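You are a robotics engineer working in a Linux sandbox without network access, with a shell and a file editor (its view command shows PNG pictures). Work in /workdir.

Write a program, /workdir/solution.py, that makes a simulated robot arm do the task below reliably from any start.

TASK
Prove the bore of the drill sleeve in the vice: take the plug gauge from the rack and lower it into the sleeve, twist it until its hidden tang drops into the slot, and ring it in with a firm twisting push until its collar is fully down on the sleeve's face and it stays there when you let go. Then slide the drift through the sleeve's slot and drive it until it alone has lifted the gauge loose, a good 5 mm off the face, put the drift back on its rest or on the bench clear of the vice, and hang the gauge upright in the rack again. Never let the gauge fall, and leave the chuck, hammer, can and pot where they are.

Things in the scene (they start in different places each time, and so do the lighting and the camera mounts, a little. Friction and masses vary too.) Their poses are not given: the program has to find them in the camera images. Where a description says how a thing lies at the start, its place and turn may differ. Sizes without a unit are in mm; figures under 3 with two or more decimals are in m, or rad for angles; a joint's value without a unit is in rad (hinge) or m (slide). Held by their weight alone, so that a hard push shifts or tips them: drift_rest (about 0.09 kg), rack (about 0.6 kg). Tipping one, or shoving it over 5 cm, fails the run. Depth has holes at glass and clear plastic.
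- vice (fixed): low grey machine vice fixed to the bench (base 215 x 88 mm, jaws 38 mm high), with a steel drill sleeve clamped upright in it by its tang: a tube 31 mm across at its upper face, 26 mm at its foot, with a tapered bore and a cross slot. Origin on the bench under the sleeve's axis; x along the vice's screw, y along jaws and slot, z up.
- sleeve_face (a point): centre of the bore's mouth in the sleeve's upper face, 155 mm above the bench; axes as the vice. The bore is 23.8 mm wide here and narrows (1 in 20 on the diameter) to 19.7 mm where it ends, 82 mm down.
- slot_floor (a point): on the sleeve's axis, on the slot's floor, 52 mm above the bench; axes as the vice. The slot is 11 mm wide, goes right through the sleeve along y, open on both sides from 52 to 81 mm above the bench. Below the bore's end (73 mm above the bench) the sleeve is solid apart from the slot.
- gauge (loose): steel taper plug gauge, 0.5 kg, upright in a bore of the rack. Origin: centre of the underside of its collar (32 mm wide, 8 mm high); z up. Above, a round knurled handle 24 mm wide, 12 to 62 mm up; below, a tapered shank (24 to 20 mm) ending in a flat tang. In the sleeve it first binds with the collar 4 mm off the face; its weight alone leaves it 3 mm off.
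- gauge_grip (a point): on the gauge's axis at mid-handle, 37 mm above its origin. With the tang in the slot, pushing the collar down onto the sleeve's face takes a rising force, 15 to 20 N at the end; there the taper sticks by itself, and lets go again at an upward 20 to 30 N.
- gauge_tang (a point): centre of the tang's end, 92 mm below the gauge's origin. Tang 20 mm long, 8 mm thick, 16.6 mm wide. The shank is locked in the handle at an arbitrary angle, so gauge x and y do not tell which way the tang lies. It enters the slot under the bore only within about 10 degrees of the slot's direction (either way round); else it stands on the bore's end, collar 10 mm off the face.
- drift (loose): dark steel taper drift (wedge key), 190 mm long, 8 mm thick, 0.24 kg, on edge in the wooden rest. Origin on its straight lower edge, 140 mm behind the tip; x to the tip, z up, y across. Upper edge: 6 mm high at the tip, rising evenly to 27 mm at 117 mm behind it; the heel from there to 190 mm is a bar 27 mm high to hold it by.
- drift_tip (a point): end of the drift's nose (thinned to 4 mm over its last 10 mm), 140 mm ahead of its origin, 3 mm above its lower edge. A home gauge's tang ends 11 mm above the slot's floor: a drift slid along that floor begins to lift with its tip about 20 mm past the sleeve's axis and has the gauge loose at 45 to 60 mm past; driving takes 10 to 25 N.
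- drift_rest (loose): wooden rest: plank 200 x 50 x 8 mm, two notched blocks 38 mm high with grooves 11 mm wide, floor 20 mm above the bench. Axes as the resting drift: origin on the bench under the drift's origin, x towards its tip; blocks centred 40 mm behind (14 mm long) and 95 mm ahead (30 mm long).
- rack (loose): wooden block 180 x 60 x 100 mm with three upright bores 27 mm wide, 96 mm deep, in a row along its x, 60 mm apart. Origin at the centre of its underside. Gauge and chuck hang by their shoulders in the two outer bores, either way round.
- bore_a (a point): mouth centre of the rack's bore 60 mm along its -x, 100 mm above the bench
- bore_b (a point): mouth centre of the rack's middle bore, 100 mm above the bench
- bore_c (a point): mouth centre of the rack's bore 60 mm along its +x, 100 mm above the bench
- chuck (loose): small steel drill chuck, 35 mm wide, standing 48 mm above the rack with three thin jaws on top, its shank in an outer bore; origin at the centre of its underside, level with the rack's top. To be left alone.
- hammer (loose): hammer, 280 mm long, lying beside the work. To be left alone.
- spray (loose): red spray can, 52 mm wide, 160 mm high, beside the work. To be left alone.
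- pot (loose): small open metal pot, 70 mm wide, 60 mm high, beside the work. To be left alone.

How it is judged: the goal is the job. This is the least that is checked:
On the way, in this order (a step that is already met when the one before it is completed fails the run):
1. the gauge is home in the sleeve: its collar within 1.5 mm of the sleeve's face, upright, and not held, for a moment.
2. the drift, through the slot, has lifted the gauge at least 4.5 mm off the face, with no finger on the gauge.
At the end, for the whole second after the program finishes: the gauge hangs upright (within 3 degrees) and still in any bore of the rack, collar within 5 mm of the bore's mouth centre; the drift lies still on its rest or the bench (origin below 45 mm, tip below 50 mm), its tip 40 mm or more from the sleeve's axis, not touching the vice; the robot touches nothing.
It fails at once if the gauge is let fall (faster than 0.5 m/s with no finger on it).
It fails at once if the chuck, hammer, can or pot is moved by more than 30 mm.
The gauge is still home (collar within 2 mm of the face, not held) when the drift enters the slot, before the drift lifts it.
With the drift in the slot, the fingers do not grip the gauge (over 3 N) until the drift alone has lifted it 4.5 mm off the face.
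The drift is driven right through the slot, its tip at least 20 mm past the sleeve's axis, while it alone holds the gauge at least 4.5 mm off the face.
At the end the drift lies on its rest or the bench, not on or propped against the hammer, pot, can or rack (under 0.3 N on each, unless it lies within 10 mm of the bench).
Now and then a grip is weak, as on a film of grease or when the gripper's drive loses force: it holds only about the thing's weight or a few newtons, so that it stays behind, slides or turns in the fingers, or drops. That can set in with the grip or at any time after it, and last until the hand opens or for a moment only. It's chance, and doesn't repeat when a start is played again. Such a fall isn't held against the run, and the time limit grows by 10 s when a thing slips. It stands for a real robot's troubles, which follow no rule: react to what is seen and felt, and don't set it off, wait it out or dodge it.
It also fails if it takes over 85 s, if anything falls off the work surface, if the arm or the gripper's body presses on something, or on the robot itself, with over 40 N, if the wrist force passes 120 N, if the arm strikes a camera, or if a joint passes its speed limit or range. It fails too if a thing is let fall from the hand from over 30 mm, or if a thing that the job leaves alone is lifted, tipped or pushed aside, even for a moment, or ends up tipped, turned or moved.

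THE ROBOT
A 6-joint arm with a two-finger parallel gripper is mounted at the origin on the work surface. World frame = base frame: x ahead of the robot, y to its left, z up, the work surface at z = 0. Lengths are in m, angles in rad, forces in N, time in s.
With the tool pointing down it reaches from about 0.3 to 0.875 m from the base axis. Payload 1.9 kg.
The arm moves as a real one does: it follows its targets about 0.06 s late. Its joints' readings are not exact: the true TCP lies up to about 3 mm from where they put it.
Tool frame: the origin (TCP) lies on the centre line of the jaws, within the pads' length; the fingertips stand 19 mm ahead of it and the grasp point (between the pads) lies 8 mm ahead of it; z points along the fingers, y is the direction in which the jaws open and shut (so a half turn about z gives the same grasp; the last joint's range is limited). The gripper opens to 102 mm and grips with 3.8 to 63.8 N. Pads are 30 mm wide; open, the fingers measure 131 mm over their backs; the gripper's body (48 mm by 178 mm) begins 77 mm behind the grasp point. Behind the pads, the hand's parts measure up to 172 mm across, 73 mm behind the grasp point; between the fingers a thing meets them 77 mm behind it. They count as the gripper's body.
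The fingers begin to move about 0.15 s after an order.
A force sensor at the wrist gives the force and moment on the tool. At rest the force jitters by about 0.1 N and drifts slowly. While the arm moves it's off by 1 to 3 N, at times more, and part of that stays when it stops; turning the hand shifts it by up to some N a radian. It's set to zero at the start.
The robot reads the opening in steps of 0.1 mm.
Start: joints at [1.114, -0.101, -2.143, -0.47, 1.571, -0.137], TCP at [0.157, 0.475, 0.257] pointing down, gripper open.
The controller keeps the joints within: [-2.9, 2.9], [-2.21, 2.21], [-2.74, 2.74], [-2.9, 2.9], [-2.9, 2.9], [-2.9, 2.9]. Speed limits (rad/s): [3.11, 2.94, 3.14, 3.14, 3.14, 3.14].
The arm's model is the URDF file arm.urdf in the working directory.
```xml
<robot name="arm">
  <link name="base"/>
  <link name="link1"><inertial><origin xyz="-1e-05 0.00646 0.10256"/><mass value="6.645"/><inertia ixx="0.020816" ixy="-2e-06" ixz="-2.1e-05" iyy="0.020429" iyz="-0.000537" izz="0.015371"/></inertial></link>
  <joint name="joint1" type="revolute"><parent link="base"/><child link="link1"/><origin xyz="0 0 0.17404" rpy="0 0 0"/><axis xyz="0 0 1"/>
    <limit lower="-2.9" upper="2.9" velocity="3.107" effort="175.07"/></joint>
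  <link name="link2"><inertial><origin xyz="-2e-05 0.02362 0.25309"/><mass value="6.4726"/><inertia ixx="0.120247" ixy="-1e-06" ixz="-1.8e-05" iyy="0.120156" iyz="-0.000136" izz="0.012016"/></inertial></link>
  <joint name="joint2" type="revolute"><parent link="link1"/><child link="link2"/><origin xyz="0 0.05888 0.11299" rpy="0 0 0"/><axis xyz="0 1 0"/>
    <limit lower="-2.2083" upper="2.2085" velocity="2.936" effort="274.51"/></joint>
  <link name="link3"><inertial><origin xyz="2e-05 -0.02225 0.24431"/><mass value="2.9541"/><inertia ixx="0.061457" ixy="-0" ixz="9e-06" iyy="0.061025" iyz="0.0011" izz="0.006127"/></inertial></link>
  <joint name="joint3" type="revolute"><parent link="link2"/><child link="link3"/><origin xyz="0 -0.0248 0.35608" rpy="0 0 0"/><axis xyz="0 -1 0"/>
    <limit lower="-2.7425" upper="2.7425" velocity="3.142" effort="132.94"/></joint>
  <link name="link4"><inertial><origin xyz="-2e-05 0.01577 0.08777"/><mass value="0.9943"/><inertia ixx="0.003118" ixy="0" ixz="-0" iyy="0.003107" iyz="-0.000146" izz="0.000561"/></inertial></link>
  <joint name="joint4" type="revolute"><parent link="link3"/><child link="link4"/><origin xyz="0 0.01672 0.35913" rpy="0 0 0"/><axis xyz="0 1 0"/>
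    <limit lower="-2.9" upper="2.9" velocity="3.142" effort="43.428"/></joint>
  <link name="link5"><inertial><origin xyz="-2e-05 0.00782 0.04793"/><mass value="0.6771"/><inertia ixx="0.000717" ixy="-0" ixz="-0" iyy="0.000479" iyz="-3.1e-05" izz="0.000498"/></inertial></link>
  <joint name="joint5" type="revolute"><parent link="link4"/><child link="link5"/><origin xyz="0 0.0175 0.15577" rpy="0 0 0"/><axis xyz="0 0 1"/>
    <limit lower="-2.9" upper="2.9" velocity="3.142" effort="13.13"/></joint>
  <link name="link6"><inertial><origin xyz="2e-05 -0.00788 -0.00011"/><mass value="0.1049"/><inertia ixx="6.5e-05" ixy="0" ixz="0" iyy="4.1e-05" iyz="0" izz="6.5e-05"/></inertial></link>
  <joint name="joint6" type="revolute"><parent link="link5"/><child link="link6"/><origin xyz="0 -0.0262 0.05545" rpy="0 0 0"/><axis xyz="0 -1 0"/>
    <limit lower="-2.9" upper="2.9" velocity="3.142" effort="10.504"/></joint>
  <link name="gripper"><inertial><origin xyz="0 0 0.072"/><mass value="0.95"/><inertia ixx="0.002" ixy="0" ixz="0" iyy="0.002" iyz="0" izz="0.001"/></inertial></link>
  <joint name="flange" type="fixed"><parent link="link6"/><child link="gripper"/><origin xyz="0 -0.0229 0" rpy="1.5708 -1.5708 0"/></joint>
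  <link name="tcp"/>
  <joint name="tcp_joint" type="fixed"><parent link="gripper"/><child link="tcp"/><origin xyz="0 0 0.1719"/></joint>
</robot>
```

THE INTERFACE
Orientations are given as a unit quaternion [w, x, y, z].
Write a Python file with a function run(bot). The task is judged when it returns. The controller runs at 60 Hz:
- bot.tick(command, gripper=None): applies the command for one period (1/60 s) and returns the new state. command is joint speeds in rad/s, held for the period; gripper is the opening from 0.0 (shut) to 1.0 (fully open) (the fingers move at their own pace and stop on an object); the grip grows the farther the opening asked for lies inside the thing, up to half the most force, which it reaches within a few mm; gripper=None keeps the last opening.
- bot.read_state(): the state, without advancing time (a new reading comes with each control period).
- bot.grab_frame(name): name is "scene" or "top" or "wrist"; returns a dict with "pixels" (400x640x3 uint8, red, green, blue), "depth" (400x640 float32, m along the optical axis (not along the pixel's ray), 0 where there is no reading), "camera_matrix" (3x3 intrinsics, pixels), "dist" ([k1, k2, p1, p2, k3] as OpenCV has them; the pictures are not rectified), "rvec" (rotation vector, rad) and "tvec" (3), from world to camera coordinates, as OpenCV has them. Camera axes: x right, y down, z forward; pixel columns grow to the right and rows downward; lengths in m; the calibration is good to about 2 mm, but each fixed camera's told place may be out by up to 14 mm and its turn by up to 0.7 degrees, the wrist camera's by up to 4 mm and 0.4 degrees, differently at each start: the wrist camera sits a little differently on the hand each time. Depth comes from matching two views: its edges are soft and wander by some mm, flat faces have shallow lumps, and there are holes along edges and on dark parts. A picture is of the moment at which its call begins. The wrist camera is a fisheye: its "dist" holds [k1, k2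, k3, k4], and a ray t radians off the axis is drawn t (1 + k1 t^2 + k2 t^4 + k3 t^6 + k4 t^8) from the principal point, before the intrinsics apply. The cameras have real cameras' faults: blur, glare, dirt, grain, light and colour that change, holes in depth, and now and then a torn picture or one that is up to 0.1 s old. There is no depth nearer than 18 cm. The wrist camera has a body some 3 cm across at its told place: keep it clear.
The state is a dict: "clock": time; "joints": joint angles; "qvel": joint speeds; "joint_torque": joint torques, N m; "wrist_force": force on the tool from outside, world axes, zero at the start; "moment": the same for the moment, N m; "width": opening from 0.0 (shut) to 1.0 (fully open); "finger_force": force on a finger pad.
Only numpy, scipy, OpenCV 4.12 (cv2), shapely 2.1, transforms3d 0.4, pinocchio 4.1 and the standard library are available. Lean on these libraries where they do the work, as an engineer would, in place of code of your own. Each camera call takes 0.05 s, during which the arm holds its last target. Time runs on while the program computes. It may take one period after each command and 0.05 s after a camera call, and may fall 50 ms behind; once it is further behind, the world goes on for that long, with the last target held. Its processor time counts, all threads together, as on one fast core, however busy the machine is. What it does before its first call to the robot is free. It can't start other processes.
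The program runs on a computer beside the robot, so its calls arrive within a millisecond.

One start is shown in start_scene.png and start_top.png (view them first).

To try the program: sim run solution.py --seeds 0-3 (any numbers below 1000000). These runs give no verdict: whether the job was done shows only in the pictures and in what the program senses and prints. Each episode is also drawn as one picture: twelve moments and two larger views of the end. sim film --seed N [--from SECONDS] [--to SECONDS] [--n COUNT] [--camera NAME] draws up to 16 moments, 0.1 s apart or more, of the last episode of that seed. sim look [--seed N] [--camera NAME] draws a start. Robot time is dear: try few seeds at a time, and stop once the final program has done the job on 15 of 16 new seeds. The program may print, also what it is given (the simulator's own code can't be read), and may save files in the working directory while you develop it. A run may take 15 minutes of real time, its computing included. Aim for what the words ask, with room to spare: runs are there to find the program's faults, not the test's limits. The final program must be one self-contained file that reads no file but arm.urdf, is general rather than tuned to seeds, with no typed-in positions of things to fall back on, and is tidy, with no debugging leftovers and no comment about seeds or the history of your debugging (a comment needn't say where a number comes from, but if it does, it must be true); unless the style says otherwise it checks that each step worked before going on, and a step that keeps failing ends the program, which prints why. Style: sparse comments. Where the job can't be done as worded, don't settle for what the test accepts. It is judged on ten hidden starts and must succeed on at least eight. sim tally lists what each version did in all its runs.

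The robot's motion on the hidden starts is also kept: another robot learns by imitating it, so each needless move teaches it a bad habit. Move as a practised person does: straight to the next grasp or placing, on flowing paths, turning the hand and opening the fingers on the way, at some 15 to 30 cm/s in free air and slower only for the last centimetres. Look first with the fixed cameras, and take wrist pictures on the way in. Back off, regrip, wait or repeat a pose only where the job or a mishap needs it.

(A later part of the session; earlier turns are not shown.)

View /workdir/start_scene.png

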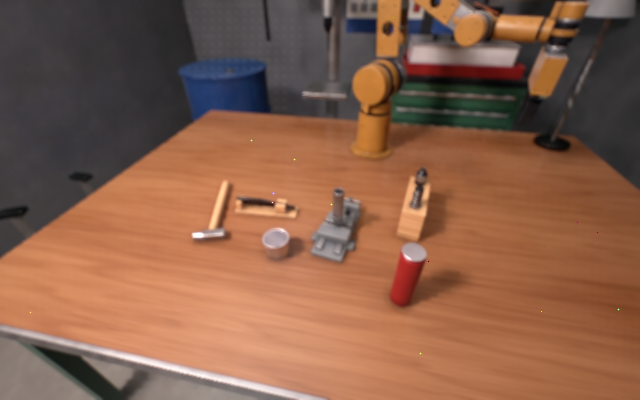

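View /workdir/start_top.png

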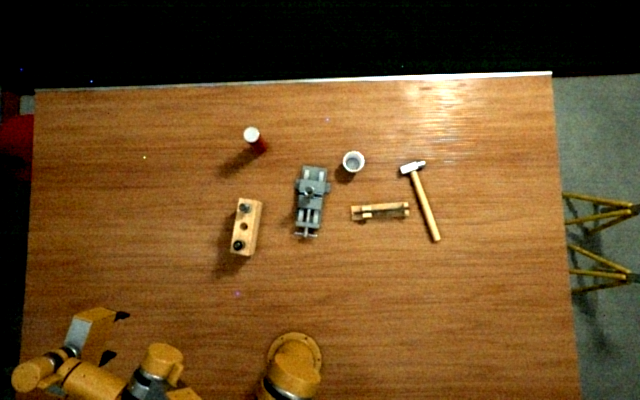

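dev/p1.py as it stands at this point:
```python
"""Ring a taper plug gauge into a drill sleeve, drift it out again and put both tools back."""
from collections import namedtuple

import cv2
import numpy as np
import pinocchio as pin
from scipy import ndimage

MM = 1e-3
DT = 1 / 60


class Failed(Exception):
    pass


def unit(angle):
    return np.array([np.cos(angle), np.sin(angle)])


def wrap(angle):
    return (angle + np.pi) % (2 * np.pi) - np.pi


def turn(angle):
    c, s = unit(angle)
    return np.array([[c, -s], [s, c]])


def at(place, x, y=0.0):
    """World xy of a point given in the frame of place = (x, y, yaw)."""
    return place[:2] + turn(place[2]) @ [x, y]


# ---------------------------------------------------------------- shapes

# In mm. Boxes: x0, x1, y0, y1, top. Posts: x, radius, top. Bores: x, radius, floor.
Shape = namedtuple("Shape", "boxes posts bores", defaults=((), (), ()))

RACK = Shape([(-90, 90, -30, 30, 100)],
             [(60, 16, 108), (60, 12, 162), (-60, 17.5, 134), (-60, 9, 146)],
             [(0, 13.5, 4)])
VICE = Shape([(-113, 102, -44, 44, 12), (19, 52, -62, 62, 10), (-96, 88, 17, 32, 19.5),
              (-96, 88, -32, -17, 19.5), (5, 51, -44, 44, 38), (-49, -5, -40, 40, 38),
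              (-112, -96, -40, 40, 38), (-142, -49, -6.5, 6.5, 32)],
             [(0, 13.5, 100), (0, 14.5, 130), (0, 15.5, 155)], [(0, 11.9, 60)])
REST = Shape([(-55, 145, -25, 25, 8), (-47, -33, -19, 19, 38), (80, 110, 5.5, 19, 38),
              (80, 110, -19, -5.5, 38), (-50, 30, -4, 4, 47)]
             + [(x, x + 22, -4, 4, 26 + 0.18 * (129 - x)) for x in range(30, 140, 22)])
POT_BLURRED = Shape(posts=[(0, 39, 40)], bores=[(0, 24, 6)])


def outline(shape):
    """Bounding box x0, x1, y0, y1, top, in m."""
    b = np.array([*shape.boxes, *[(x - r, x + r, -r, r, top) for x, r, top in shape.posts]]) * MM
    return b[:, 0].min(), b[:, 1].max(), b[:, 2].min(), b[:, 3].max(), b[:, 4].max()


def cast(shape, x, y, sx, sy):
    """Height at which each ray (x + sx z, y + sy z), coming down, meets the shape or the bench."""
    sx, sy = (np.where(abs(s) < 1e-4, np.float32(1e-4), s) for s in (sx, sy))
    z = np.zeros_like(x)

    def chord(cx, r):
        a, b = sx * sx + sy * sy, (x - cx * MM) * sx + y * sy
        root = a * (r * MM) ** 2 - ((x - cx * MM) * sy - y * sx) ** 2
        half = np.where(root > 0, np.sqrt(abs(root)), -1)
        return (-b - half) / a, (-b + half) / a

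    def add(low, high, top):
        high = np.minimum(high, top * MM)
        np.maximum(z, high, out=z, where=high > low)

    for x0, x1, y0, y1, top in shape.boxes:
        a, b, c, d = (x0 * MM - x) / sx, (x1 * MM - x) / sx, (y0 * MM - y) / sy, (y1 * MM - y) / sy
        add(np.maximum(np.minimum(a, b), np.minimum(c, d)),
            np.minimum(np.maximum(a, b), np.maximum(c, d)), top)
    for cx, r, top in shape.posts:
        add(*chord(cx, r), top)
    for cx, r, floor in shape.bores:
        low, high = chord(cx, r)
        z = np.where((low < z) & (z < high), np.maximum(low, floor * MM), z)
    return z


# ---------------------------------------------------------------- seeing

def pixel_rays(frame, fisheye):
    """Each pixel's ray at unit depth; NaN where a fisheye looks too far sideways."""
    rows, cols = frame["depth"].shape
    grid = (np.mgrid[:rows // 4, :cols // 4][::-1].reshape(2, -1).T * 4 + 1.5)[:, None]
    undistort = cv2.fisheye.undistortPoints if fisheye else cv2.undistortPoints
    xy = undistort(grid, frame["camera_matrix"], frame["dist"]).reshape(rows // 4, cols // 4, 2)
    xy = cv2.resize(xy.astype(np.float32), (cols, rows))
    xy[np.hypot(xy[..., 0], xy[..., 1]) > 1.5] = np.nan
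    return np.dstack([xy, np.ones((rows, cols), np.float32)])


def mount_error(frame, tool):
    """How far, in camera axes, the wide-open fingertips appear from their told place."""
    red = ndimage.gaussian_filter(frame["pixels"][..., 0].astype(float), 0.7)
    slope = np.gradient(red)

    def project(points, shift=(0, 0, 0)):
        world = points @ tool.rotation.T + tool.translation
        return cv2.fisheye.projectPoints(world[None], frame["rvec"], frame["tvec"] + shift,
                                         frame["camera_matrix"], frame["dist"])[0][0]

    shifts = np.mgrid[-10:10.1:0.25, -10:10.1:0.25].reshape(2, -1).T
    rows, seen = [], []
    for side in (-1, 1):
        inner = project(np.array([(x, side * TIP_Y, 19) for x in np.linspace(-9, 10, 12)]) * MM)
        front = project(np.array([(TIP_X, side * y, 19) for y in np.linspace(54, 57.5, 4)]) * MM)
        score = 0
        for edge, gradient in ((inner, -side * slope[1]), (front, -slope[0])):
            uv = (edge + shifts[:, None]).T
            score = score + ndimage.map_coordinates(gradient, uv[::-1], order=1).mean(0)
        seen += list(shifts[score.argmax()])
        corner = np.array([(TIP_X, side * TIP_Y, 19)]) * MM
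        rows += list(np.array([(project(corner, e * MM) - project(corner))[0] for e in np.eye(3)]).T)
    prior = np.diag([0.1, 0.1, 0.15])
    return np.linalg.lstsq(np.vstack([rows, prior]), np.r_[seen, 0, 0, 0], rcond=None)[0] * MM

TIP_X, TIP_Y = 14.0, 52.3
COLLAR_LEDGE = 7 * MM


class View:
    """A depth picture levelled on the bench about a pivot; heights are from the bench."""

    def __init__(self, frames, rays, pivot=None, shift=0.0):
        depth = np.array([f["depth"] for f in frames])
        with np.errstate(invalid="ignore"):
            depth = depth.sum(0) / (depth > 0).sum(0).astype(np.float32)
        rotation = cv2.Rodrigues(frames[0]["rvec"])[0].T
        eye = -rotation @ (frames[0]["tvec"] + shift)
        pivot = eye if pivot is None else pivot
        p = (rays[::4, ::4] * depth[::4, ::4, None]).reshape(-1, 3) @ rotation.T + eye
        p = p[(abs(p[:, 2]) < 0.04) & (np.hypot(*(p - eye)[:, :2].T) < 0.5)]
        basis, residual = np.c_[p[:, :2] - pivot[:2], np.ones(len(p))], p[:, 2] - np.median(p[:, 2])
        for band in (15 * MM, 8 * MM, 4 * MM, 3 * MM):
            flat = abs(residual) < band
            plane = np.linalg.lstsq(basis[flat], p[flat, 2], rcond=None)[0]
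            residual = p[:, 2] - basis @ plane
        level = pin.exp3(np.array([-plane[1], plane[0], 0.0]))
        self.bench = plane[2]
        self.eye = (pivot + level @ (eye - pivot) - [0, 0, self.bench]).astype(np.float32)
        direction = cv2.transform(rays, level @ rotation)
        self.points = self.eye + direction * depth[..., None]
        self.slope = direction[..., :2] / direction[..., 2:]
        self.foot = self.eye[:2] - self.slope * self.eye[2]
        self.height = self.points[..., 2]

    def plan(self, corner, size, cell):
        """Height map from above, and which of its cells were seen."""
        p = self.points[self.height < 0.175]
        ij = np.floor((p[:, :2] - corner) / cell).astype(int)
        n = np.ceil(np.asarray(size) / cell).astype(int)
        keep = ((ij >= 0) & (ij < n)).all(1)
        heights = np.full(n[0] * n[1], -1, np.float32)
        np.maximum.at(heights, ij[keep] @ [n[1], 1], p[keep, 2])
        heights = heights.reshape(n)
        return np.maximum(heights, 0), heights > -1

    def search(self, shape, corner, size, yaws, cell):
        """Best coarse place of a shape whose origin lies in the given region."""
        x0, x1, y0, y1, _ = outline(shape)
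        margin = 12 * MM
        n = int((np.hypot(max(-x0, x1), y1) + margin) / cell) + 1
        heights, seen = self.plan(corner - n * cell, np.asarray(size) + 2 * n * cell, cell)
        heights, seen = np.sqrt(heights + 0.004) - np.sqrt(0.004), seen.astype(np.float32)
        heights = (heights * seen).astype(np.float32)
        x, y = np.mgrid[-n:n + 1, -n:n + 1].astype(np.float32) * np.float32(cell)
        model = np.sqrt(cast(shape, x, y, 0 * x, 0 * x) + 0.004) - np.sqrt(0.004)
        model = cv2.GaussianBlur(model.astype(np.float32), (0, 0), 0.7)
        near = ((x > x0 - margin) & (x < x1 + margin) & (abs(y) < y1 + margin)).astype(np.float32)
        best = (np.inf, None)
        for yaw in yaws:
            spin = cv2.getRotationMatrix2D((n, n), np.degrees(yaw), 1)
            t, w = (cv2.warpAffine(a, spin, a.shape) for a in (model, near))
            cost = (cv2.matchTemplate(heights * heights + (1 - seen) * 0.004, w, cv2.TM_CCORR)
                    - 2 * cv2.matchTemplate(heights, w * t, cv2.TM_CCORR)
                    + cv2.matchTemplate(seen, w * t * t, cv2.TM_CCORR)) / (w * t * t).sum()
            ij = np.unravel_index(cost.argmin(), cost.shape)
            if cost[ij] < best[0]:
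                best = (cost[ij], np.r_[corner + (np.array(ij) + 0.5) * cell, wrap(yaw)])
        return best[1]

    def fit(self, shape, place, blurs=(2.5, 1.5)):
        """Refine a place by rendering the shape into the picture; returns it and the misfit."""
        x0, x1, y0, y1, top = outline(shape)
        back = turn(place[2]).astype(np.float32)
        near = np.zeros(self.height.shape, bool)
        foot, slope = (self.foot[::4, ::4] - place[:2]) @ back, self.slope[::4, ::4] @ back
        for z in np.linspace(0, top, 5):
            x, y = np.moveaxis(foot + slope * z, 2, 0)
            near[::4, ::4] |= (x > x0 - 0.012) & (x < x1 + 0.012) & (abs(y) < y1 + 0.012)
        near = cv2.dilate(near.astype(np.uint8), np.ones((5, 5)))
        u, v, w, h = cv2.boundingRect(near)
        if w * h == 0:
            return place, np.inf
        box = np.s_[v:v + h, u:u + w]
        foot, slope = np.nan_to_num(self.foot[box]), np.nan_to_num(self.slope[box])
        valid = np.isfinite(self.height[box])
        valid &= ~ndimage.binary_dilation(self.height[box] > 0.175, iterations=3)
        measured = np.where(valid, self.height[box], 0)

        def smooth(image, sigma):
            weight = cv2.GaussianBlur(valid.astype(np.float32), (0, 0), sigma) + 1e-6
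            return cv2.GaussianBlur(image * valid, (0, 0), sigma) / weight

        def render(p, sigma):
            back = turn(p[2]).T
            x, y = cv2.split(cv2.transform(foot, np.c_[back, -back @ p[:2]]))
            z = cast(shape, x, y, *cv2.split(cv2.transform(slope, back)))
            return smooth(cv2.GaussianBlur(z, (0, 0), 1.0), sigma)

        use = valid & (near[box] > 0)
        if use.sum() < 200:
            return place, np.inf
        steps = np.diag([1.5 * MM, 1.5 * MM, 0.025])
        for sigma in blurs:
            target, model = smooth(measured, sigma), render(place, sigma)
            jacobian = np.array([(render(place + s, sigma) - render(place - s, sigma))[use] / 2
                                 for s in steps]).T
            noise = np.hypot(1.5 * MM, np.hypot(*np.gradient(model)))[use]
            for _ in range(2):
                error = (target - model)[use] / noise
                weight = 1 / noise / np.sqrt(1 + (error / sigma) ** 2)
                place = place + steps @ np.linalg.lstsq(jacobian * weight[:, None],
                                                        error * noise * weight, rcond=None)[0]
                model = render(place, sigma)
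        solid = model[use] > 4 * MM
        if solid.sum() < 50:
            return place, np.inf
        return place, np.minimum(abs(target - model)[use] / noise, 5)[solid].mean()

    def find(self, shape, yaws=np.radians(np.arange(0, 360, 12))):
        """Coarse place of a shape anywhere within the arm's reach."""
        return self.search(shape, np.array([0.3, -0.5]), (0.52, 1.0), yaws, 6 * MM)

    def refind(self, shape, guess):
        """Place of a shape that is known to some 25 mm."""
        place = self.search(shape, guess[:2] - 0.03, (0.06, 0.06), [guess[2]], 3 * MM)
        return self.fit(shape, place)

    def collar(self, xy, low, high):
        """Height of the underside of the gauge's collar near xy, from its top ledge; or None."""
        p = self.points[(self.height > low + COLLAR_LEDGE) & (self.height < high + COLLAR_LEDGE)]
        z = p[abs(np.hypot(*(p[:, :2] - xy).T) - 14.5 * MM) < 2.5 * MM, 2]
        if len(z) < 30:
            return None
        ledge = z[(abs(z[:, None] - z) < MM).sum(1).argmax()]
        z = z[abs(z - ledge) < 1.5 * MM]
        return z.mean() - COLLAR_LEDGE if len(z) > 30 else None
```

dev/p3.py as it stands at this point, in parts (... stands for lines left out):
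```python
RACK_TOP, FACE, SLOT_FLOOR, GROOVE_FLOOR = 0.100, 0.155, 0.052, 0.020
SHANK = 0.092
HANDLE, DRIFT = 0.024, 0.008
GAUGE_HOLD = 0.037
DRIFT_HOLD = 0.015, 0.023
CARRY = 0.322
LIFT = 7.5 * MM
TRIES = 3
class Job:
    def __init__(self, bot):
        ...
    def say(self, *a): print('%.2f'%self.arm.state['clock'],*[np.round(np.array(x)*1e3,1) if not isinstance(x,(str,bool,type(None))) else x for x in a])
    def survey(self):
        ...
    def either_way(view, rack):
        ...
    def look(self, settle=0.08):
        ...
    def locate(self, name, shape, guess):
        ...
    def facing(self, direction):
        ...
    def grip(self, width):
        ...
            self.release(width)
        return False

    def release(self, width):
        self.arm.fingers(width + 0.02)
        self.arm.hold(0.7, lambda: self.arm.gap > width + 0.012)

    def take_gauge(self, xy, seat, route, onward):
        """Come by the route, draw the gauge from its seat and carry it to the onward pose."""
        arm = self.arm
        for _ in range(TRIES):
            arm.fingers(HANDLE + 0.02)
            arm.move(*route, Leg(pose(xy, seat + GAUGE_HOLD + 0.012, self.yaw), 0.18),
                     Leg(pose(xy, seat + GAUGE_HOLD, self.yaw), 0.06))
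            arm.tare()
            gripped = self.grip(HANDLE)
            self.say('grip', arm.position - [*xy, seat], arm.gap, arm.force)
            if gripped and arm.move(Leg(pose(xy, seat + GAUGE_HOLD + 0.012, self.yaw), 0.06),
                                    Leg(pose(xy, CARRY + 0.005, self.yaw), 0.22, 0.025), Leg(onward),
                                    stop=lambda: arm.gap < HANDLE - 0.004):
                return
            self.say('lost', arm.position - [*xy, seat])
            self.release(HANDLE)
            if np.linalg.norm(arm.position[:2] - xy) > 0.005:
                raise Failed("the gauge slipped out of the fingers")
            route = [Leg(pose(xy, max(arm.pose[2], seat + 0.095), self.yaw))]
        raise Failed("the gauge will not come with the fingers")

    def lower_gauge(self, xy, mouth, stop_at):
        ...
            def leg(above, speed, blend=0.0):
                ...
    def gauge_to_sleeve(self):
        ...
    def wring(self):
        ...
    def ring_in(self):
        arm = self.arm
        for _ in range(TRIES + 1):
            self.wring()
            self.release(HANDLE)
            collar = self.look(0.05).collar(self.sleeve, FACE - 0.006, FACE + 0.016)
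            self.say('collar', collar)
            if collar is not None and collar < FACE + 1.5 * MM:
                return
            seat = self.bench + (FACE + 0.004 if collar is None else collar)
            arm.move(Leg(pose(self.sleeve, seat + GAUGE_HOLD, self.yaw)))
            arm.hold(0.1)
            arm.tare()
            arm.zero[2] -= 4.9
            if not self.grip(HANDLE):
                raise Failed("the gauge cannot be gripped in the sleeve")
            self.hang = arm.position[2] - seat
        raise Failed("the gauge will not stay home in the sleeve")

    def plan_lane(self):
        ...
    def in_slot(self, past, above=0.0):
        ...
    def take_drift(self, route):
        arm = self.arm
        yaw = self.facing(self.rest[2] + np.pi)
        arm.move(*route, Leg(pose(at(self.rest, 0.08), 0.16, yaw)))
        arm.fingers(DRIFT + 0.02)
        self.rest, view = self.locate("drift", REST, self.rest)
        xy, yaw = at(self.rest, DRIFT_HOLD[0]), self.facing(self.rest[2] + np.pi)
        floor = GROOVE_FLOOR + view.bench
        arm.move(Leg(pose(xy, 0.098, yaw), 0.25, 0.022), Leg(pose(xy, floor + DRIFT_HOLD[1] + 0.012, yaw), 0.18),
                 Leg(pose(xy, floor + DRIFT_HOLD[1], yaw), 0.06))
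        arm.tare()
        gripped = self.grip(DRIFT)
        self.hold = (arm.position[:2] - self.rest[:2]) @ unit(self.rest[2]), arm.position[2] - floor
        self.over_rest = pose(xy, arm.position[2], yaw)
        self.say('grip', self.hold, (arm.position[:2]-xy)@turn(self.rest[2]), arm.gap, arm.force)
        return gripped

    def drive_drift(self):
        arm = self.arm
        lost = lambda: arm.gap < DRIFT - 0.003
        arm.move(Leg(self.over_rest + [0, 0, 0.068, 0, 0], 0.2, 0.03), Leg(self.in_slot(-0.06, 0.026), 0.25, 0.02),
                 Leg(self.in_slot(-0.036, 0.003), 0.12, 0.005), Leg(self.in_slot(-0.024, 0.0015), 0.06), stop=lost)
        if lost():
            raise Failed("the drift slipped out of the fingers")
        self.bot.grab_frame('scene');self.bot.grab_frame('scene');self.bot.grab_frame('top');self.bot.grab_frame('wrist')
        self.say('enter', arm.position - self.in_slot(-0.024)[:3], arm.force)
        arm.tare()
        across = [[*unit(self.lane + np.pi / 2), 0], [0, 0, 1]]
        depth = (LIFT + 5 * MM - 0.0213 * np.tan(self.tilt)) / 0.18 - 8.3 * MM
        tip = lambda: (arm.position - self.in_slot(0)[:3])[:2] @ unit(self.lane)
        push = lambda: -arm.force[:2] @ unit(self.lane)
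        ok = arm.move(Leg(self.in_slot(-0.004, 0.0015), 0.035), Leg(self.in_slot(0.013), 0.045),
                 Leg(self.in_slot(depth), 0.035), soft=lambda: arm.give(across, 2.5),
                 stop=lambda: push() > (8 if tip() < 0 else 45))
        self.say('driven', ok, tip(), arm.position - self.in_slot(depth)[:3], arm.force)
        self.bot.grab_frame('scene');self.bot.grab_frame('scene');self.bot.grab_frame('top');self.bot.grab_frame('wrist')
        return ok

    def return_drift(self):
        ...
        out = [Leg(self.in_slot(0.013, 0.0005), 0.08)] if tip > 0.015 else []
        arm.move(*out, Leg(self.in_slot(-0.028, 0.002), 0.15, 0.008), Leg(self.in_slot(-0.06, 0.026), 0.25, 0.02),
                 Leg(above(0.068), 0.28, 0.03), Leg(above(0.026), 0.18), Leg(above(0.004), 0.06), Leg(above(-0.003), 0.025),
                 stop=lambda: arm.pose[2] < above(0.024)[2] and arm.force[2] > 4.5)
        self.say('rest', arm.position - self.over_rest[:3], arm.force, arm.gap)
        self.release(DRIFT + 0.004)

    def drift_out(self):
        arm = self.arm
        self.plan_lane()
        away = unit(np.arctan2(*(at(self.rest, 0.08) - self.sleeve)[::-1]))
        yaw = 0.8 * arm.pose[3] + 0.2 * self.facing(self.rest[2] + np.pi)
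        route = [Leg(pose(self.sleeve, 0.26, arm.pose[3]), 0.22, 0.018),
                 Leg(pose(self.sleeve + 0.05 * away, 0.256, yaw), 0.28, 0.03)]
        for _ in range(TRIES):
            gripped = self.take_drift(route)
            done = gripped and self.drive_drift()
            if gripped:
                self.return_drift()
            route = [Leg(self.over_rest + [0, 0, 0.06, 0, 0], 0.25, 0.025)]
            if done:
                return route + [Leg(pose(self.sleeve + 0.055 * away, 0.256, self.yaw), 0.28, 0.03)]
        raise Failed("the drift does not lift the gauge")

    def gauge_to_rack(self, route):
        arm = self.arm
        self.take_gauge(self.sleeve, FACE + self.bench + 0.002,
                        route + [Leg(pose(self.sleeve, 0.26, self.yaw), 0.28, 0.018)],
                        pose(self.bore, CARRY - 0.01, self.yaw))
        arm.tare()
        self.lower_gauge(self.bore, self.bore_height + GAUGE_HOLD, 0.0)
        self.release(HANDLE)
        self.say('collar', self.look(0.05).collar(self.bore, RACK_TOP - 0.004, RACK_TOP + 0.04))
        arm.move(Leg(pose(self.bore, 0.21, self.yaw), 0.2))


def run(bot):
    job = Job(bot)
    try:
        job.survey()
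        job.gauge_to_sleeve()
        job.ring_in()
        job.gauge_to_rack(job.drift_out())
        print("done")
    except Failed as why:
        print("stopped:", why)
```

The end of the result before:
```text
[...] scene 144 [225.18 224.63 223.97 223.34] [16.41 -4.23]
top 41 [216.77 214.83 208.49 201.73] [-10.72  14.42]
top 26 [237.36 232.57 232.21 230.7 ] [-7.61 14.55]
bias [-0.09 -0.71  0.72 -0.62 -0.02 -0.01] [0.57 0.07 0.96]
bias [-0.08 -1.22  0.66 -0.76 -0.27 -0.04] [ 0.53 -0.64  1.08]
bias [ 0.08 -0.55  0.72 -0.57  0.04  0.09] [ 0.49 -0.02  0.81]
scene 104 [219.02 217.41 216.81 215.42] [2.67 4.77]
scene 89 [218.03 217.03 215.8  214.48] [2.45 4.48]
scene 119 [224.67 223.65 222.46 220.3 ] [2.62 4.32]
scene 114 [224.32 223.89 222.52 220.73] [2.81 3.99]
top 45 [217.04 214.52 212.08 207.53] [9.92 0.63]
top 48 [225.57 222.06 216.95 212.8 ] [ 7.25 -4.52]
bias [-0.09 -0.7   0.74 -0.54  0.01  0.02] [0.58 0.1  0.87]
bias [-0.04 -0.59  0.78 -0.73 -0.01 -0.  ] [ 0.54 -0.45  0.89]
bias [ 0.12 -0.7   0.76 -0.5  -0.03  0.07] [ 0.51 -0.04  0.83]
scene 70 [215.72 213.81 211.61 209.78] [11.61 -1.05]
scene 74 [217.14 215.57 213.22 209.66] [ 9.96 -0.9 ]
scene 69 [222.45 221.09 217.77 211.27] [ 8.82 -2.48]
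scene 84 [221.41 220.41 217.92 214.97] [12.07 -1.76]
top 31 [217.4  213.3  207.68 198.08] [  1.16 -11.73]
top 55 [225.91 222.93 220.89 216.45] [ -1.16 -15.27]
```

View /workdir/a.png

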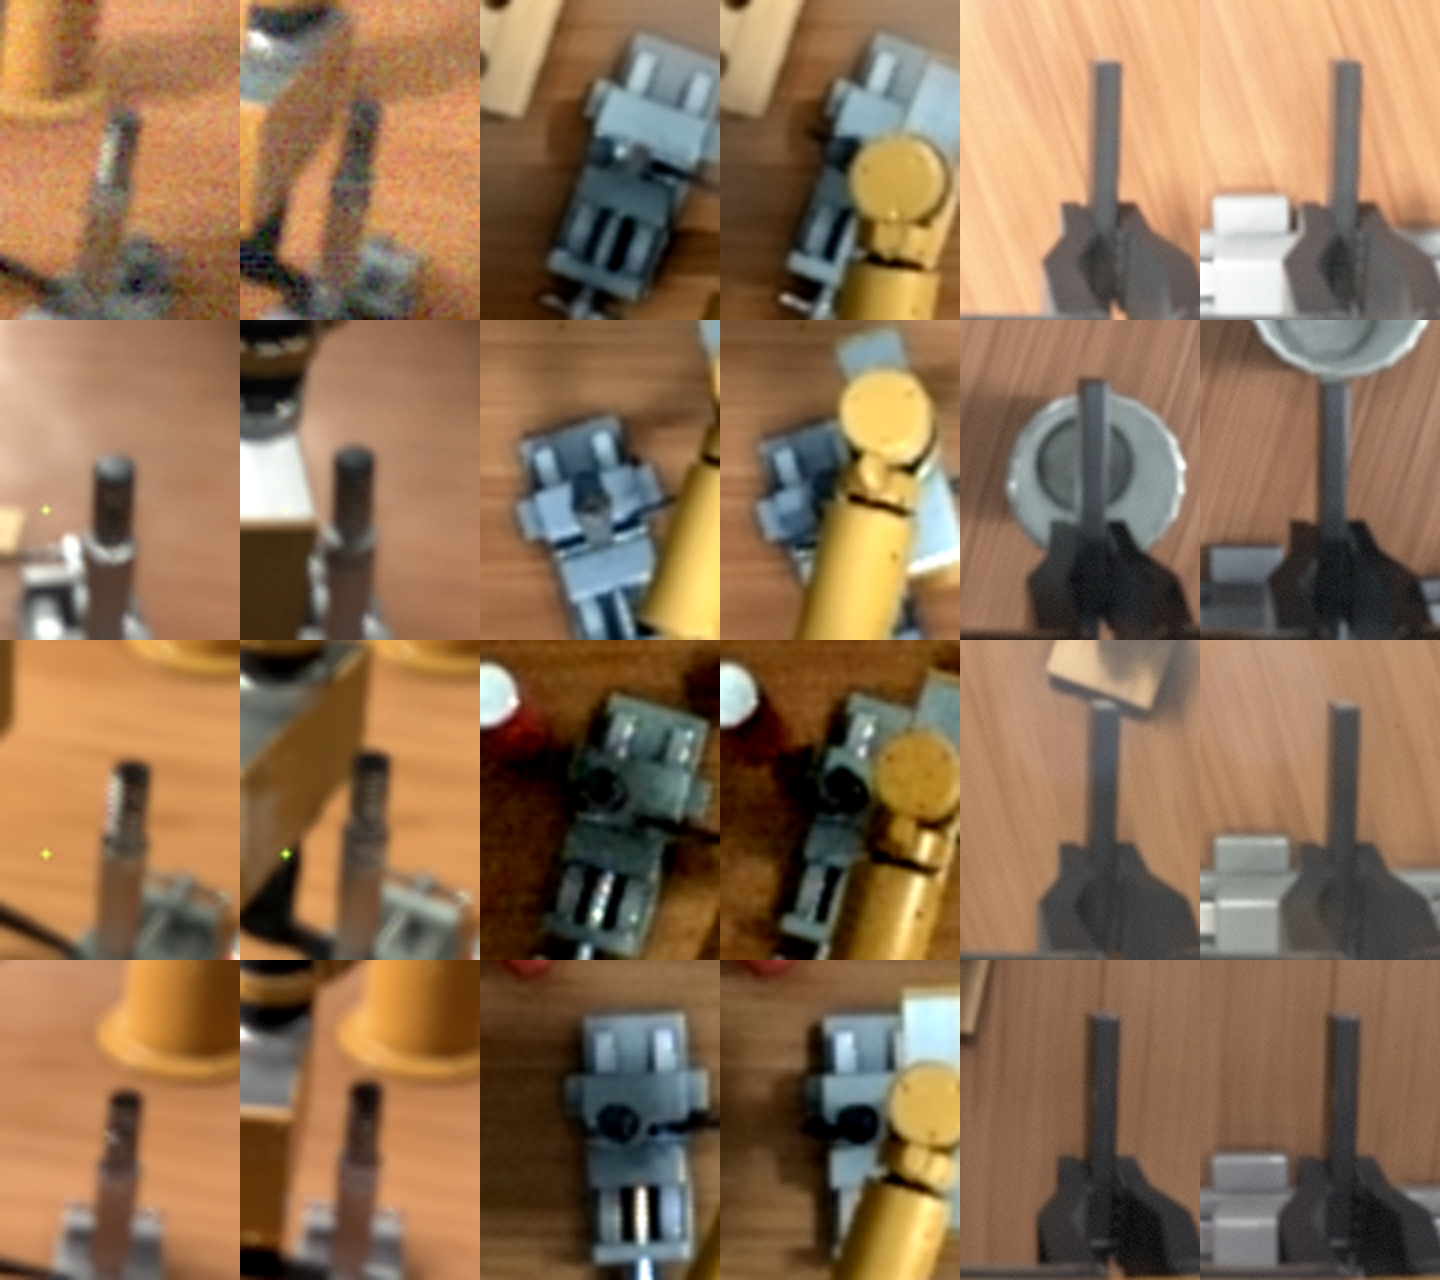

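```bash
cd /workdir; python3 - <<'E'
s=open('dev/p1.py').read()
a=s.index("def mount_error"); b=s.index("class View")
s=s[:a]+'''def project(frame, tool, points, shift=(0, 0, 0)):
    """Wrist camera pixels of points given in the tool frame, in mm."""
    world = np.asarray(points) * MM @ tool.rotation.T + tool.translation
    return cv2.fisheye.projectPoints(world[None], frame["rvec"], frame["tvec"] + shift,
                                     frame["camera_matrix"], frame["dist"])[0][0]


def mount_error(frame, tool):
    """How far, in camera axes, the wide-open fingertips appear from their told place."""
    slope = np.gradient(ndimage.gaussian_filter(frame["pixels"][..., 0].astype(float), 0.7))
    shifts = np.mgrid[-10:10.1:0.25, -10:10.1:0.25].reshape(2, -1).T
    rows, seen = [], []
    for corner in FINGERTIP_CORNERS:
        side = np.sign(corner[1])
        inner = corner - np.linspace(4, 23, 12)[:, None] * [1, 0, 0]
        front = corner + np.linspace(1.7, 5.2, 4)[:, None] * [0, side, 0]
        score = 0
        for edge, gradient in ((inner, -side * slope[1]), (front, -slope[0])):
            uv = (project(frame, tool, edge) + shifts[:, None]).T
            score = score + ndimage.map_coordinates(gradient, uv[::-1], order=1).mean(0)
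        seen.extend(shifts[score.argmax()])
        moved = np.array([project(frame, tool, [corner], axis * MM)[0] for axis in np.eye(3)])
        rows.extend((moved - project(frame, tool, [corner])).T)
    prior = np.diag([0.1, 0.1, 0.15])
    return np.linalg.lstsq(np.vstack([rows, prior]), np.r_[seen, 0, 0, 0], rcond=None)[0] * MM


def heel_end(frame, tool, shift):
    """How far the held drift's dark heel sticks out along the tool's x."""
    xs = np.arange(35, 115, 0.25)
    red = ndimage.gaussian_filter(frame["pixels"][..., 0].astype(float), 0.8)
    bar = np.mean([ndimage.map_coordinates(
        red, project(frame, tool, [(x, y, -3) for x in xs], shift).T[::-1], order=1) for y in (-2, 0, 2)], 0)
    rise = ndimage.gaussian_filter1d(bar, 3, order=1)
    first = np.argmax(rise > 0.4 * rise.max())
    return xs[first + rise[first:first + 12].argmax()] * MM


'''+s[b:]
s=s.replace("def pixel_rays",'''FINGERTIP_CORNERS = np.array([(14.0, -51.1, 19.0), (14.0, 53.5, 19.0)])
COLLAR_LEDGE = 7 * MM


def pixel_rays''')
open('dev/p1.py','w').write(s)

s=open('dev/p3.py').read()
a=s.index("    def take_gauge"); b=s.index("    def wring")
s=s[:a]+'''    def carry(self, *legs, width, stop=lambda: False, **kwargs):
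        """Move with a thing in the fingers; raises Slipped if they close on nothing."""
        empty = lambda: self.arm.gap < 0.7 * width
        arrived = self.arm.move(*legs, stop=lambda: empty() or stop(), **kwargs)
        if empty():
            self.say('LOST', self.arm.position, self.arm.pose[:3])
            raise Slipped
        return arrived

    def take_gauge(self, xy, seat, route):
        """Come by the route and grip the gauge in its seat; returns the legs that draw it out."""
        arm = self.arm
        over = lambda z: pose(xy, z, self.yaw)
        arm.fingers(HANDLE + 0.02)
        arm.move(*route, Leg(over(seat + GAUGE_HOLD + 0.012), 0.18), Leg(over(seat + GAUGE_HOLD), 0.06))
        arm.tare()
        arm.zero[2] -= GAUGE_WEIGHT
        if not self.grip(HANDLE):
            raise Slipped
        self.hang = arm.position[2] - seat
        self.say('grip', arm.position - [*xy, seat], arm.gap, arm.force)
        return [Leg(over(seat + GAUGE_HOLD + 0.012), 0.06), Leg(over(CARRY + 0.005), 0.22, 0.025)]

    def lower_gauge(self, xy, mouth, bearing, route=()):
        """Feed the shank into a bore until it bears, the collar about `bearing` off the mouth."""
        arm = self.arm
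        seated = mouth + self.hang
        inside = lambda: arm.pose[2] < seated + SHANK + 0.02 and np.hypot(*(arm.pose[:2] - xy)) < 0.008
        for aim in [xy] + [xy + 2 * MM * unit(a * np.pi / 3) for a in (0, 3, 1, 4, 2, 5)]:
            def leg(above, speed, blend=0.0):
                return Leg(pose(aim, seated + above, self.yaw), speed, blend)

            self.carry(*route, leg(SHANK + 0.014, 0.2, 0.008), leg(SHANK + 0.005, 0.08), leg(SHANK - 0.024, 0.06),
                       leg(bearing + 0.012, 0.12), leg(bearing + 0.003, 0.04), leg(-0.008, 0.018),
                       width=HANDLE, stop=lambda: inside() and arm.force[2] > 7.5,
                       soft=lambda: arm.give(LEVEL, 2) if inside() else 0.0)
            self.say('down', arm.position - [*xy, seated], arm.force, arm.gap)
            if arm.position[2] < seated + 0.05:
                return
            route = [Leg(arm.pose + [0, 0, 0.008, 0, 0], 0.08)]
        raise Failed("the gauge will not enter the bore")

    def gauge_to_sleeve(self):
        arm = self.arm
        arm.fingers(HANDLE + 0.02)
        arm.move(Leg(pose(at(self.rack, 0.06) - 0.035 * unit(self.yaw), 0.235, self.yaw)))
        self.rack, view = self.locate("rack", RACK, self.rack)
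        self.bore, self.bore_height = at(self.rack, 0.06), RACK_TOP + view.bench
        out = self.take_gauge(self.bore, self.bore_height, [Leg(pose(self.bore, 0.2, self.yaw), 0.2, 0.018)])
        self.carry(*out, Leg(pose(self.vice[:2] - 0.04 * unit(self.yaw), CARRY, self.yaw)), width=HANDLE)
        self.vice, view = self.locate("vice", VICE, self.vice)
        self.sleeve, self.bench = self.vice[:2], view.bench
        height = arm.position[2] - view.bench
        collar = view.collar(arm.position[:2], height - 0.085, height - 0.03)
        if collar is not None:
            self.hang = height - collar
        self.say('hang', self.hang, collar, arm.force)
        arm.tare()
        self.lower_gauge(self.sleeve, FACE + self.bench, 0.010)

'''+s[b:]
a=s.index("    def drive_drift"); b=s.index("    def drift_out")
s=s[:a]+'''    def tip(self):
        """How far the drift's tip is past the sleeve's axis."""
        return (self.arm.position - self.in_slot(0)[:3])[:2] @ unit(self.lane)

    def sight_heel(self):
        tool = self.arm.tool()
        self.hold[0] = heel_end(self.bot.grab_frame("wrist"), tool, self.mount) - 0.05
        self.say('heel', self.hold[0])

    def drive_drift(self):
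        arm = self.arm
        self.carry(Leg(self.over_rest + [0, 0, 0.068, 0, 0], 0.2, 0.03), Leg(self.in_slot(-0.06, 0.026), 0.25, 0.02),
                   Leg(self.in_slot(-0.036, 0.002), 0.12, 0.005), Leg(self.in_slot(-0.024, 0.0005), 0.06), width=DRIFT)
        self.sight_heel()
        self.bot.grab_frame('scene');self.bot.grab_frame('scene')
        self.say('enter', arm.position - self.in_slot(-0.024)[:3], arm.force)
        arm.tare()
        across = [[*unit(self.lane + np.pi / 2), 0], [0, 0, 1]]
        depth = (LIFT + 5 * MM - 0.0213 * np.tan(self.tilt)) / 0.18 - 8.3 * MM
        push = lambda: -arm.force[:2] @ unit(self.lane)
        ok = self.carry(Leg(self.in_slot(-0.004, 0.0005), 0.035), Leg(self.in_slot(0.013, -0.0015), 0.045),
                 Leg(self.in_slot(depth, -0.0015), 0.04), width=DRIFT, soft=lambda: arm.give(across, 2.5),
                 stop=lambda: push() > (8 if self.tip() < 0 else 45))
        self.sight_heel()
        self.say('driven', ok, self.tip(), arm.position - self.in_slot(depth)[:3], arm.force)
        self.bot.grab_frame('scene');self.bot.grab_frame('scene')
        return ok and self.tip() > depth - 0.008

    def return_drift(self):
        arm = self.arm
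        above = lambda height: self.over_rest + [0, 0, height, 0, 0]
        out = [Leg(self.in_slot(0.013, -0.001), 0.08)] if self.tip() > 0.015 else []
        self.carry(*out, Leg(self.in_slot(-0.028, 0.001), 0.15, 0.008), Leg(self.in_slot(-0.06, 0.026), 0.25, 0.02),
                 Leg(above(0.068), 0.28, 0.03), Leg(above(0.026), 0.18), Leg(above(0.003), 0.06), Leg(above(-0.004), 0.02),
                 width=DRIFT, stop=lambda: arm.pose[2] < above(0.024)[2] and arm.force[2] > 4)
        self.say('rest', arm.position - self.over_rest[:3], arm.force, arm.gap)
        self.release(DRIFT + 0.004)

'''+s[b:]
s=s.replace("self.hold = (arm.position[:2] - self.rest[:2]) @ unit(self.rest[2]), arm.position[2] - floor","self.hold = [(arm.position[:2] - self.rest[:2]) @ unit(self.rest[2]), arm.position[2] - floor]")
a=s.index("        self.take_gauge(self.sleeve"); b=s.index("        self.release(HANDLE)\n        self.say('collar', self.look")
s=s[:a]+'''        out = self.take_gauge(self.sleeve, FACE + self.bench,
                              route + [Leg(pose(self.sleeve, 0.26, self.yaw), 0.28, 0.018)])
        self.lower_gauge(self.bore, self.bore_height, 0.002, out + [Leg(pose(self.bore, CARRY, self.yaw), 0.28, 0.035)])
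'''+s[b:]
s=s.replace("TRIES = 3\n","TRIES = 3\nGAUGE_WEIGHT = 4.9\n\n\nclass Slipped(Exception):\n    pass\n")
s=s.replace('''        print("stopped:", why)''','''        print("stopped:", why)
    except Slipped:
        job.arm.hold(.3); bot.grab_frame('wrist'); job.arm.hold(1.5); bot.grab_frame('wrist'); bot.grab_frame('top'); bot.grab_frame('scene')''')
open('dev/p3.py','w').write(s)
E
cat dev/p1.py dev/p2.py dev/p3.py dev/log.py > dev/x.py; sim run dev/x.py --seeds 4-11 | tee out.txt | grep -v -E "drawn|printed"
```

```text
seed 4: ran (32.12 s, 0.13 s of it while the program computed)
  peaks (forces smoothed over 0.04 s; joint_speed as a share of its limit): {'wrist_N': 34.38, 'joint_speed': 0.49}
    2.87 rack [ 500.   187.7 -263.7] 288.4 -0.9
    4.22 grip [ 0.6  0.1 37.9] 23.3 [ 642.4  105.3 3802.1]
    6.12 vice [ 475.4   76.1 -296.9] 451.3 -1.0
    6.12 hang 36.7 288.5 [146.3 -67.4 582.7]
    8.03 down [ 0.9  0.3 11.2] [-6432.9  -400.4  9639.3] 23.4
    11.42 wring [0.3 0.4 1.3] [-15318.5   -869.1  28582.9] -251.6 2493.2
    11.70 collar 155.9
    11.70 lane 192.0 329.9 0.0
    14.37 drift [ 642.4 -184.  1535.3] 383.1 -0.8
    15.80 grip [14.7 23.8] [-0.3 -0.6] 7.9 [ 117.7   46.9 -355.2]
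    17.75 heel 13.7
    17.75 enter [1.2 1.1 1.7] [ 1006.7   301.5 -1998.3]
    20.18 heel 13.7
    20.18 driven True 61.2 [ 0.4 -0.1  0.1] [-1456.  -4058.   3580.8]
    23.37 rest [ 1.3 -0.6  0. ] [-1618.    143.8  4132.7] 7.9
    26.28 grip [ 0.4 -0.  37.8] 23.3 [-3751.1  -322.3  5972.2]
    29.77 down [ 1.4  0.3 -0.2] [-1718.5  -511.4  8562.5] 23.3
    30.05 collar 100.7
    done
    LOG data/r1799217665.571.pkl
seed 5: ran (31.53 s, 0.12 s of it while the program computed)
  peaks (forces smoothed over 0.04 s; joint_speed as a share of its limit): {'wrist_N': 27.65, 'joint_speed': 0.42}
    2.52 rack [  469.9   236.  -2868.5] 447.8 -1.1
    3.87 grip [ 0.7  0.2 38.1] 23.3 [  14.4  -48.8 2848.8]
    6.40 vice [ 652.2    3.3 -158.8] 419.3 -1.8
    6.40 hang 36.6 288.2 [-185.6  270.1  192. ]
    8.32 down [ 1.1  0.2 11.6] [-5472.1  1235.   9863.2] 23.4
    11.33 wring [ 0.1 -0.   1.5] [-9530.3  -153.2 26686. ] 181.8 1669.0
    11.62 collar 156.1
    11.62 lane 181.4 49.9 92.2
    14.05 drift [ 472.5 -272.3 1210.6] 360.8 -0.9
    15.48 grip [14.8 24.1] [-0.2 -0.8] 7.9 [ 145.9 -121.7 -814.5]
    17.15 heel 14.5
    17.15 enter [0.4 0.  1.2] [  679.    265.7 -2130.1]
    19.33 heel 14.2
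    19.33 driven True 50.3 [ 0.7  0.  -0.2] [ -960.  -4847.9  3728.7]
    22.00 rest [ 0.3 -0.3  0.5] [-1561.7    76.1  4295.3] 7.9
    24.98 grip [ 0.5  0.  37.9] 23.3 [-118.1  -72.5 4541.1]
    29.18 down [ 1.3  0.4 -0.6] [-2672.  -1039.6  9144.5] 23.3
    29.47 collar 101.0
    done
    LOG data/r1799217656.053.pkl
seed 6: ran (28.89 s, 0.12 s of it while the program computed)
  peaks (forces smoothed over 0.04 s; joint_speed as a share of its limit): {'wrist_N': 31.14, 'joint_speed': 0.33}
    2.64 rack [  483.9   160.7 -3105.4] 397.8 1.5
    3.99 grip [ 0.7  0.2 38.1] 23.3 [ 632.5   54.4 3967. ]
    5.99 vice [502.2 -19.2 -88. ] 487.3 1.6
    5.99 hang 37.8 283.0 [279.3 137.4 179.8]
    8.01 down [0.9 0.1 9.7] [-7088.7   215.3  9597.2] 23.3
    9.64 wring [ 0.7 -0.1 -0.2] [-15948.1   1255.6  26904.4] -206.3 959.8
    9.93 collar 155.2
    9.93 lane 138.3 226.4 0.0
    11.79 drift [ 629.5 -251.7 1621.4] 377.1 1.0
    13.24 grip [14.7 23.9] [-0.3 -0.6] 7.9 [ -38.2 -102.8  -10.2]
    14.82 heel 14.8
    14.82 enter [ 0.9 -0.   1.2] [  -63.7   638.5 -2402.9]
    17.29 heel 14.8
    17.29 driven True 61.1 [ 0.6 -0.1 -0.4] [ -548.6 -4273.3  2745. ]
    20.14 rest [ 1.1 -0.5  0. ] [-555.5  -40.  4353.4] 7.9
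    22.89 grip [ 0.5 -0.1 38. ] 23.3 [-4153.1   855.9  7958. ]
    26.56 down [1.4 0.4 0.3] [-1765.7  -443.2  8104.3] 23.3
    26.84 collar 100.4
    done
    LOG data/r1799217654.543.pkl
seed 7: ran (28.71 s, 0.14 s of it while the program computed)
  peaks (forces smoothed over 0.04 s; joint_speed as a share of its limit): {'wrist_N': 30.27, 'joint_speed': 0.37}
    2.54 rack [ 552.1  300.4 3110.7] 380.8 0.2
    3.91 grip [ 0.6  0.3 38. ] 23.3 [ 526.9 -323.1 3485.7]
    6.21 vice [ 570.7   43.9 -197.9] 466.1 0.1
    6.21 hang 36.9 285.6 [  78.  -239.4  295. ]
    8.66 down [0.3 0.3 1.9] [-7224.7  3520.5  7558.2] 23.3
    9.44 wring [0.  0.5 0.9] [-9232.8  1325.3 28535.7] 151.9 23.3
    9.72 collar 155.6
    9.72 lane 239.6 173.0 0.0
    11.56 drift [ 458.1 -222.8 1646.6] 435.7 0.6
    12.97 grip [14.4 24.3] [-0.6 -0.8] 7.9 [  -59.4   137.2 -1190.6]
    14.41 heel 14.5
    14.41 enter [ 0.5 -0.3  1.4] [   78.7   293.8 -2178.5]
    16.88 heel 14.2
    16.88 driven True 61.5 [ 0.6  0.3 -0.1] [ -841.  -4707.   4066.6]
    19.56 rest [ 1.1 -0.8 -0.1] [-1361.9   119.8  5391. ] 7.9
    22.39 grip [ 0.4 -0.  37.7] 23.3 [-4116.5   333.8  6809. ]
    26.38 down [ 1.4  0.7 -0. ] [-1513.   -312.5  8487.7] 23.3
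    26.66 collar 100.7
    done
    LOG data/r1799217653.505.pkl
seed 8: ran (38.25 s, 0.1 s of it while the program computed)
  peaks (forces smoothed over 0.04 s; joint_speed as a share of its limit): {'wrist_N': 32.67, 'joint_speed': 0.54}
    3.32 rack [ 631.2  134.6 -292.8] 328.9 -0.3
    4.63 grip [ 0.6  0.  37.9] 23.3 [ 247.3  198.1 3917.7]
    6.98 vice [470.   11.7 192.5] 429.5 -0.1
    6.98 hang 36.7 287.9 [-307.2 -108.3  547. ]
    8.87 down [ 0.9  0.  11.2] [-6260.5  1057.5  8606.8] 23.3
    12.52 wring [0.4 0.3 1.2] [-15286.7    716.9  28526.9] -293.7 2762.3
    12.80 collar 156.0
    12.80 lane 242.2 185.8 0.0
    15.42 drift [ 549.7 -215.6 1523.4] 361.8 0.2
    16.82 grip [14.5 24.1] [-0.5 -0.8] 7.9 [ 149.  -151.8 -263.4]
    18.07 heel 12.7
    18.07 enter [0.6 1.8 1.6] [   20.5   578.9 -2182.7]
    18.77 heel 12.7
    18.77 driven False -9.3 [ 14.1 -69.    1.7] [ 1225.5 -8048.    759.8]
    20.38 rest [ 0.3 -0.8  3.3] [  -49.1 -1990.9  4204.7] 7.9
    21.67 drift [ 549.3 -215.9 1519. ] 382.5 0.2
    23.10 grip [14.6 24. ] [-0.4 -0.7] 7.9 [-301.9  173.7 -248.3]
    24.35 heel 13.2
    24.35 enter [0.7 1.4 1.6] [ -501.2   985.2 -2333.9]
    26.77 heel 13.5
    26.77 driven True 60.5 [ 0.7 -0.5  0.1] [  793.2 -4031.2  3583.9]
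    29.28 rest [ 1.  -0.7 -0. ] [-593.5  -53.5 5037.3] 7.9
    31.98 grip [ 0.5 -0.  37.8] 23.3 [-4377.2   -10.5  7234.5]
    35.90 down [ 1.5  0.1 -0.2] [-1422.5  -592.3  8078.5] 23.3
    36.18 collar 100.8
    done
    LOG data/r1799217821.809.pkl
seed 9: ran (29.32 s, 0.12 s of it while the program computed)
  peaks (forces smoothed over 0.04 s; joint_speed as a share of its limit): {'wrist_N': 27.4, 'joint_speed': 0.34}
    3.11 rack [566.9 169.5  91.2] 392.4 2.1
    4.47 grip [ 0.6  0.  38. ] 23.3 [ 319.1  208.7 3438.3]
    6.61 vice [636.1 -54.9 188.3] 524.7 2.4
    6.61 hang 37.7 282.4 [-10.5  52.6 202.1]
    8.64 down [1.  0.1 9.9] [-5850.1   721.9  8888.8] 23.3
    10.88 wring [ 0.3 -0.2 -0.2] [-9379.7   764.7 27740.9] -235.9 1299.8
    11.16 collar 155.1
    11.16 lane 173.2 46.2 97.5
    13.03 drift [ 606.5 -310.2 1825. ] 390.5 2.0
    14.46 grip [14.5 23.9] [-0.5 -0.5] 7.8 [-249.  -384.  -162.5]
    15.82 heel 14.0
    15.82 enter [ 0.2 -0.1  1.3] [ -344.3   244.4 -2032.5]
    17.99 heel 14.0
    17.99 driven True 49.5 [ 0.7  0.1 -0.7] [ 1144.1 -3391.5    51.6]
    20.49 rest [ 1.2 -0.6 -0. ] [-398.3  316.5 5192.7] 7.8
    23.19 grip [ 0.4 -0.1 37.7] 23.3 [-1419.4  -176.2  3727.5]
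    26.99 down [1.2 0.2 0.1] [-1539.3  -154.3  7796.7] 23.3
    27.27 collar 100.3
    done
    LOG data/r1799217765.304.pkl
seed 10: ran (32.71 s, 0.11 s of it while the program computed)
  peaks (forces smoothed over 0.04 s; joint_speed as a share of its limit): {'wrist_N': 27.7, 'joint_speed': 0.42}
    2.52 rack [  460.5   253.2 -2851.9] 378.3 -0.6
    3.86 grip [ 0.7  0.3 38.2] 23.3 [  93.9 -166.3 3848.8]
    6.47 vice [ 595.7  -50.1 -249.9] 458.7 -1.0
    6.47 hang 36.8 286.9 [-272.4 -258.6  886. ]
    8.34 down [ 0.7  0.1 11.3] [-8730.5  2875.2 10637. ] 23.4
    11.74 wring [-0.1  0.4  1.4] [-11378.5   1487.3  25488.4] -153.4 2368.2
    12.03 collar 156.0
    12.03 lane 136.7 164.4 0.0
    14.61 drift [ 418.9 -355.5 1660.1] 375.5 -0.4
    16.01 grip [14.3 24.1] [-0.7 -0.6] 7.9 [ 527.   365.4 -821.1]
    17.71 heel 13.7
    17.71 enter [0.8 0.1 1.5] [   60.3   525.6 -2768.2]
    20.16 heel 13.7
    20.16 driven True 60.5 [ 0.2 -0.7  0.1] [ -630.5 -4305.1  3022.3]
    23.07 rest [ 0.9 -1.   0. ] [-342.5  791.1 5625. ] 7.9
    26.11 grip [ 0.2 -0.2 37.6] 23.3 [-5659.    754.2  6308.9]
    30.36 down [ 1.2  0.5 -0.2] [-1820.3  -783.8  8318.2] 23.3
    30.64 collar 100.9
    done
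    LOG data/r1799217776.056.pkl
seed 11: ran (30.86 s, 0.11 s of it while the program computed)
  peaks (forces smoothed over 0.04 s; joint_speed as a share of its limit): {'wrist_N': 28.47, 'joint_speed': 0.37}
    2.52 rack [  543.6   328.2 -2768. ] 438.0 -2.3
    3.89 grip [ 0.6  0.2 38. ] 23.3 [ 407.6  272.1 4129.9]
    6.49 vice [ 654.6   -2.2 -334.4] 437.3 -2.7
    6.49 hang 36.5 288.8 [-320.7  155.8 -482.6]
    8.94 down [0.7 0.1 1.7] [-7112.6  1710.8 10030.9] 23.3
    9.69 wring [0.3 0.  1.6] [-8607.1  2130.6 27791.1] -131.4 252.5
    9.97 collar 156.2
    9.97 lane 196.3 116.5 0.0
    12.28 drift [ 431.  -352.2 1018.3] 362.7 -1.9
    13.71 grip [14.8 24.1] [-0.2 -0.9] 7.9 [-577.    34.6  570.6]
    15.59 heel 14.0
    15.59 enter [0.3 0.2 0.8] [  129.2   482.1 -2015.7]
    18.02 heel 16.8
    18.02 driven True 58.4 [-0.6 -2.8  0.2] [-1712.7 -4499.   2905. ]
    20.93 rest [ 0.2 -0.4  1.9] [-680.2  508.2 4701.7] 7.9
    24.21 grip [ 0.5  0.  37.9] 23.3 [ -16.5   40.5 4880.7]
    28.51 down [ 1.3  0.6 -0.2] [-1841.1  -633.9  8253.2] 23.3
    28.79 collar 100.6
    done
    LOG data/r1799217789.863.pkl
8 run
```

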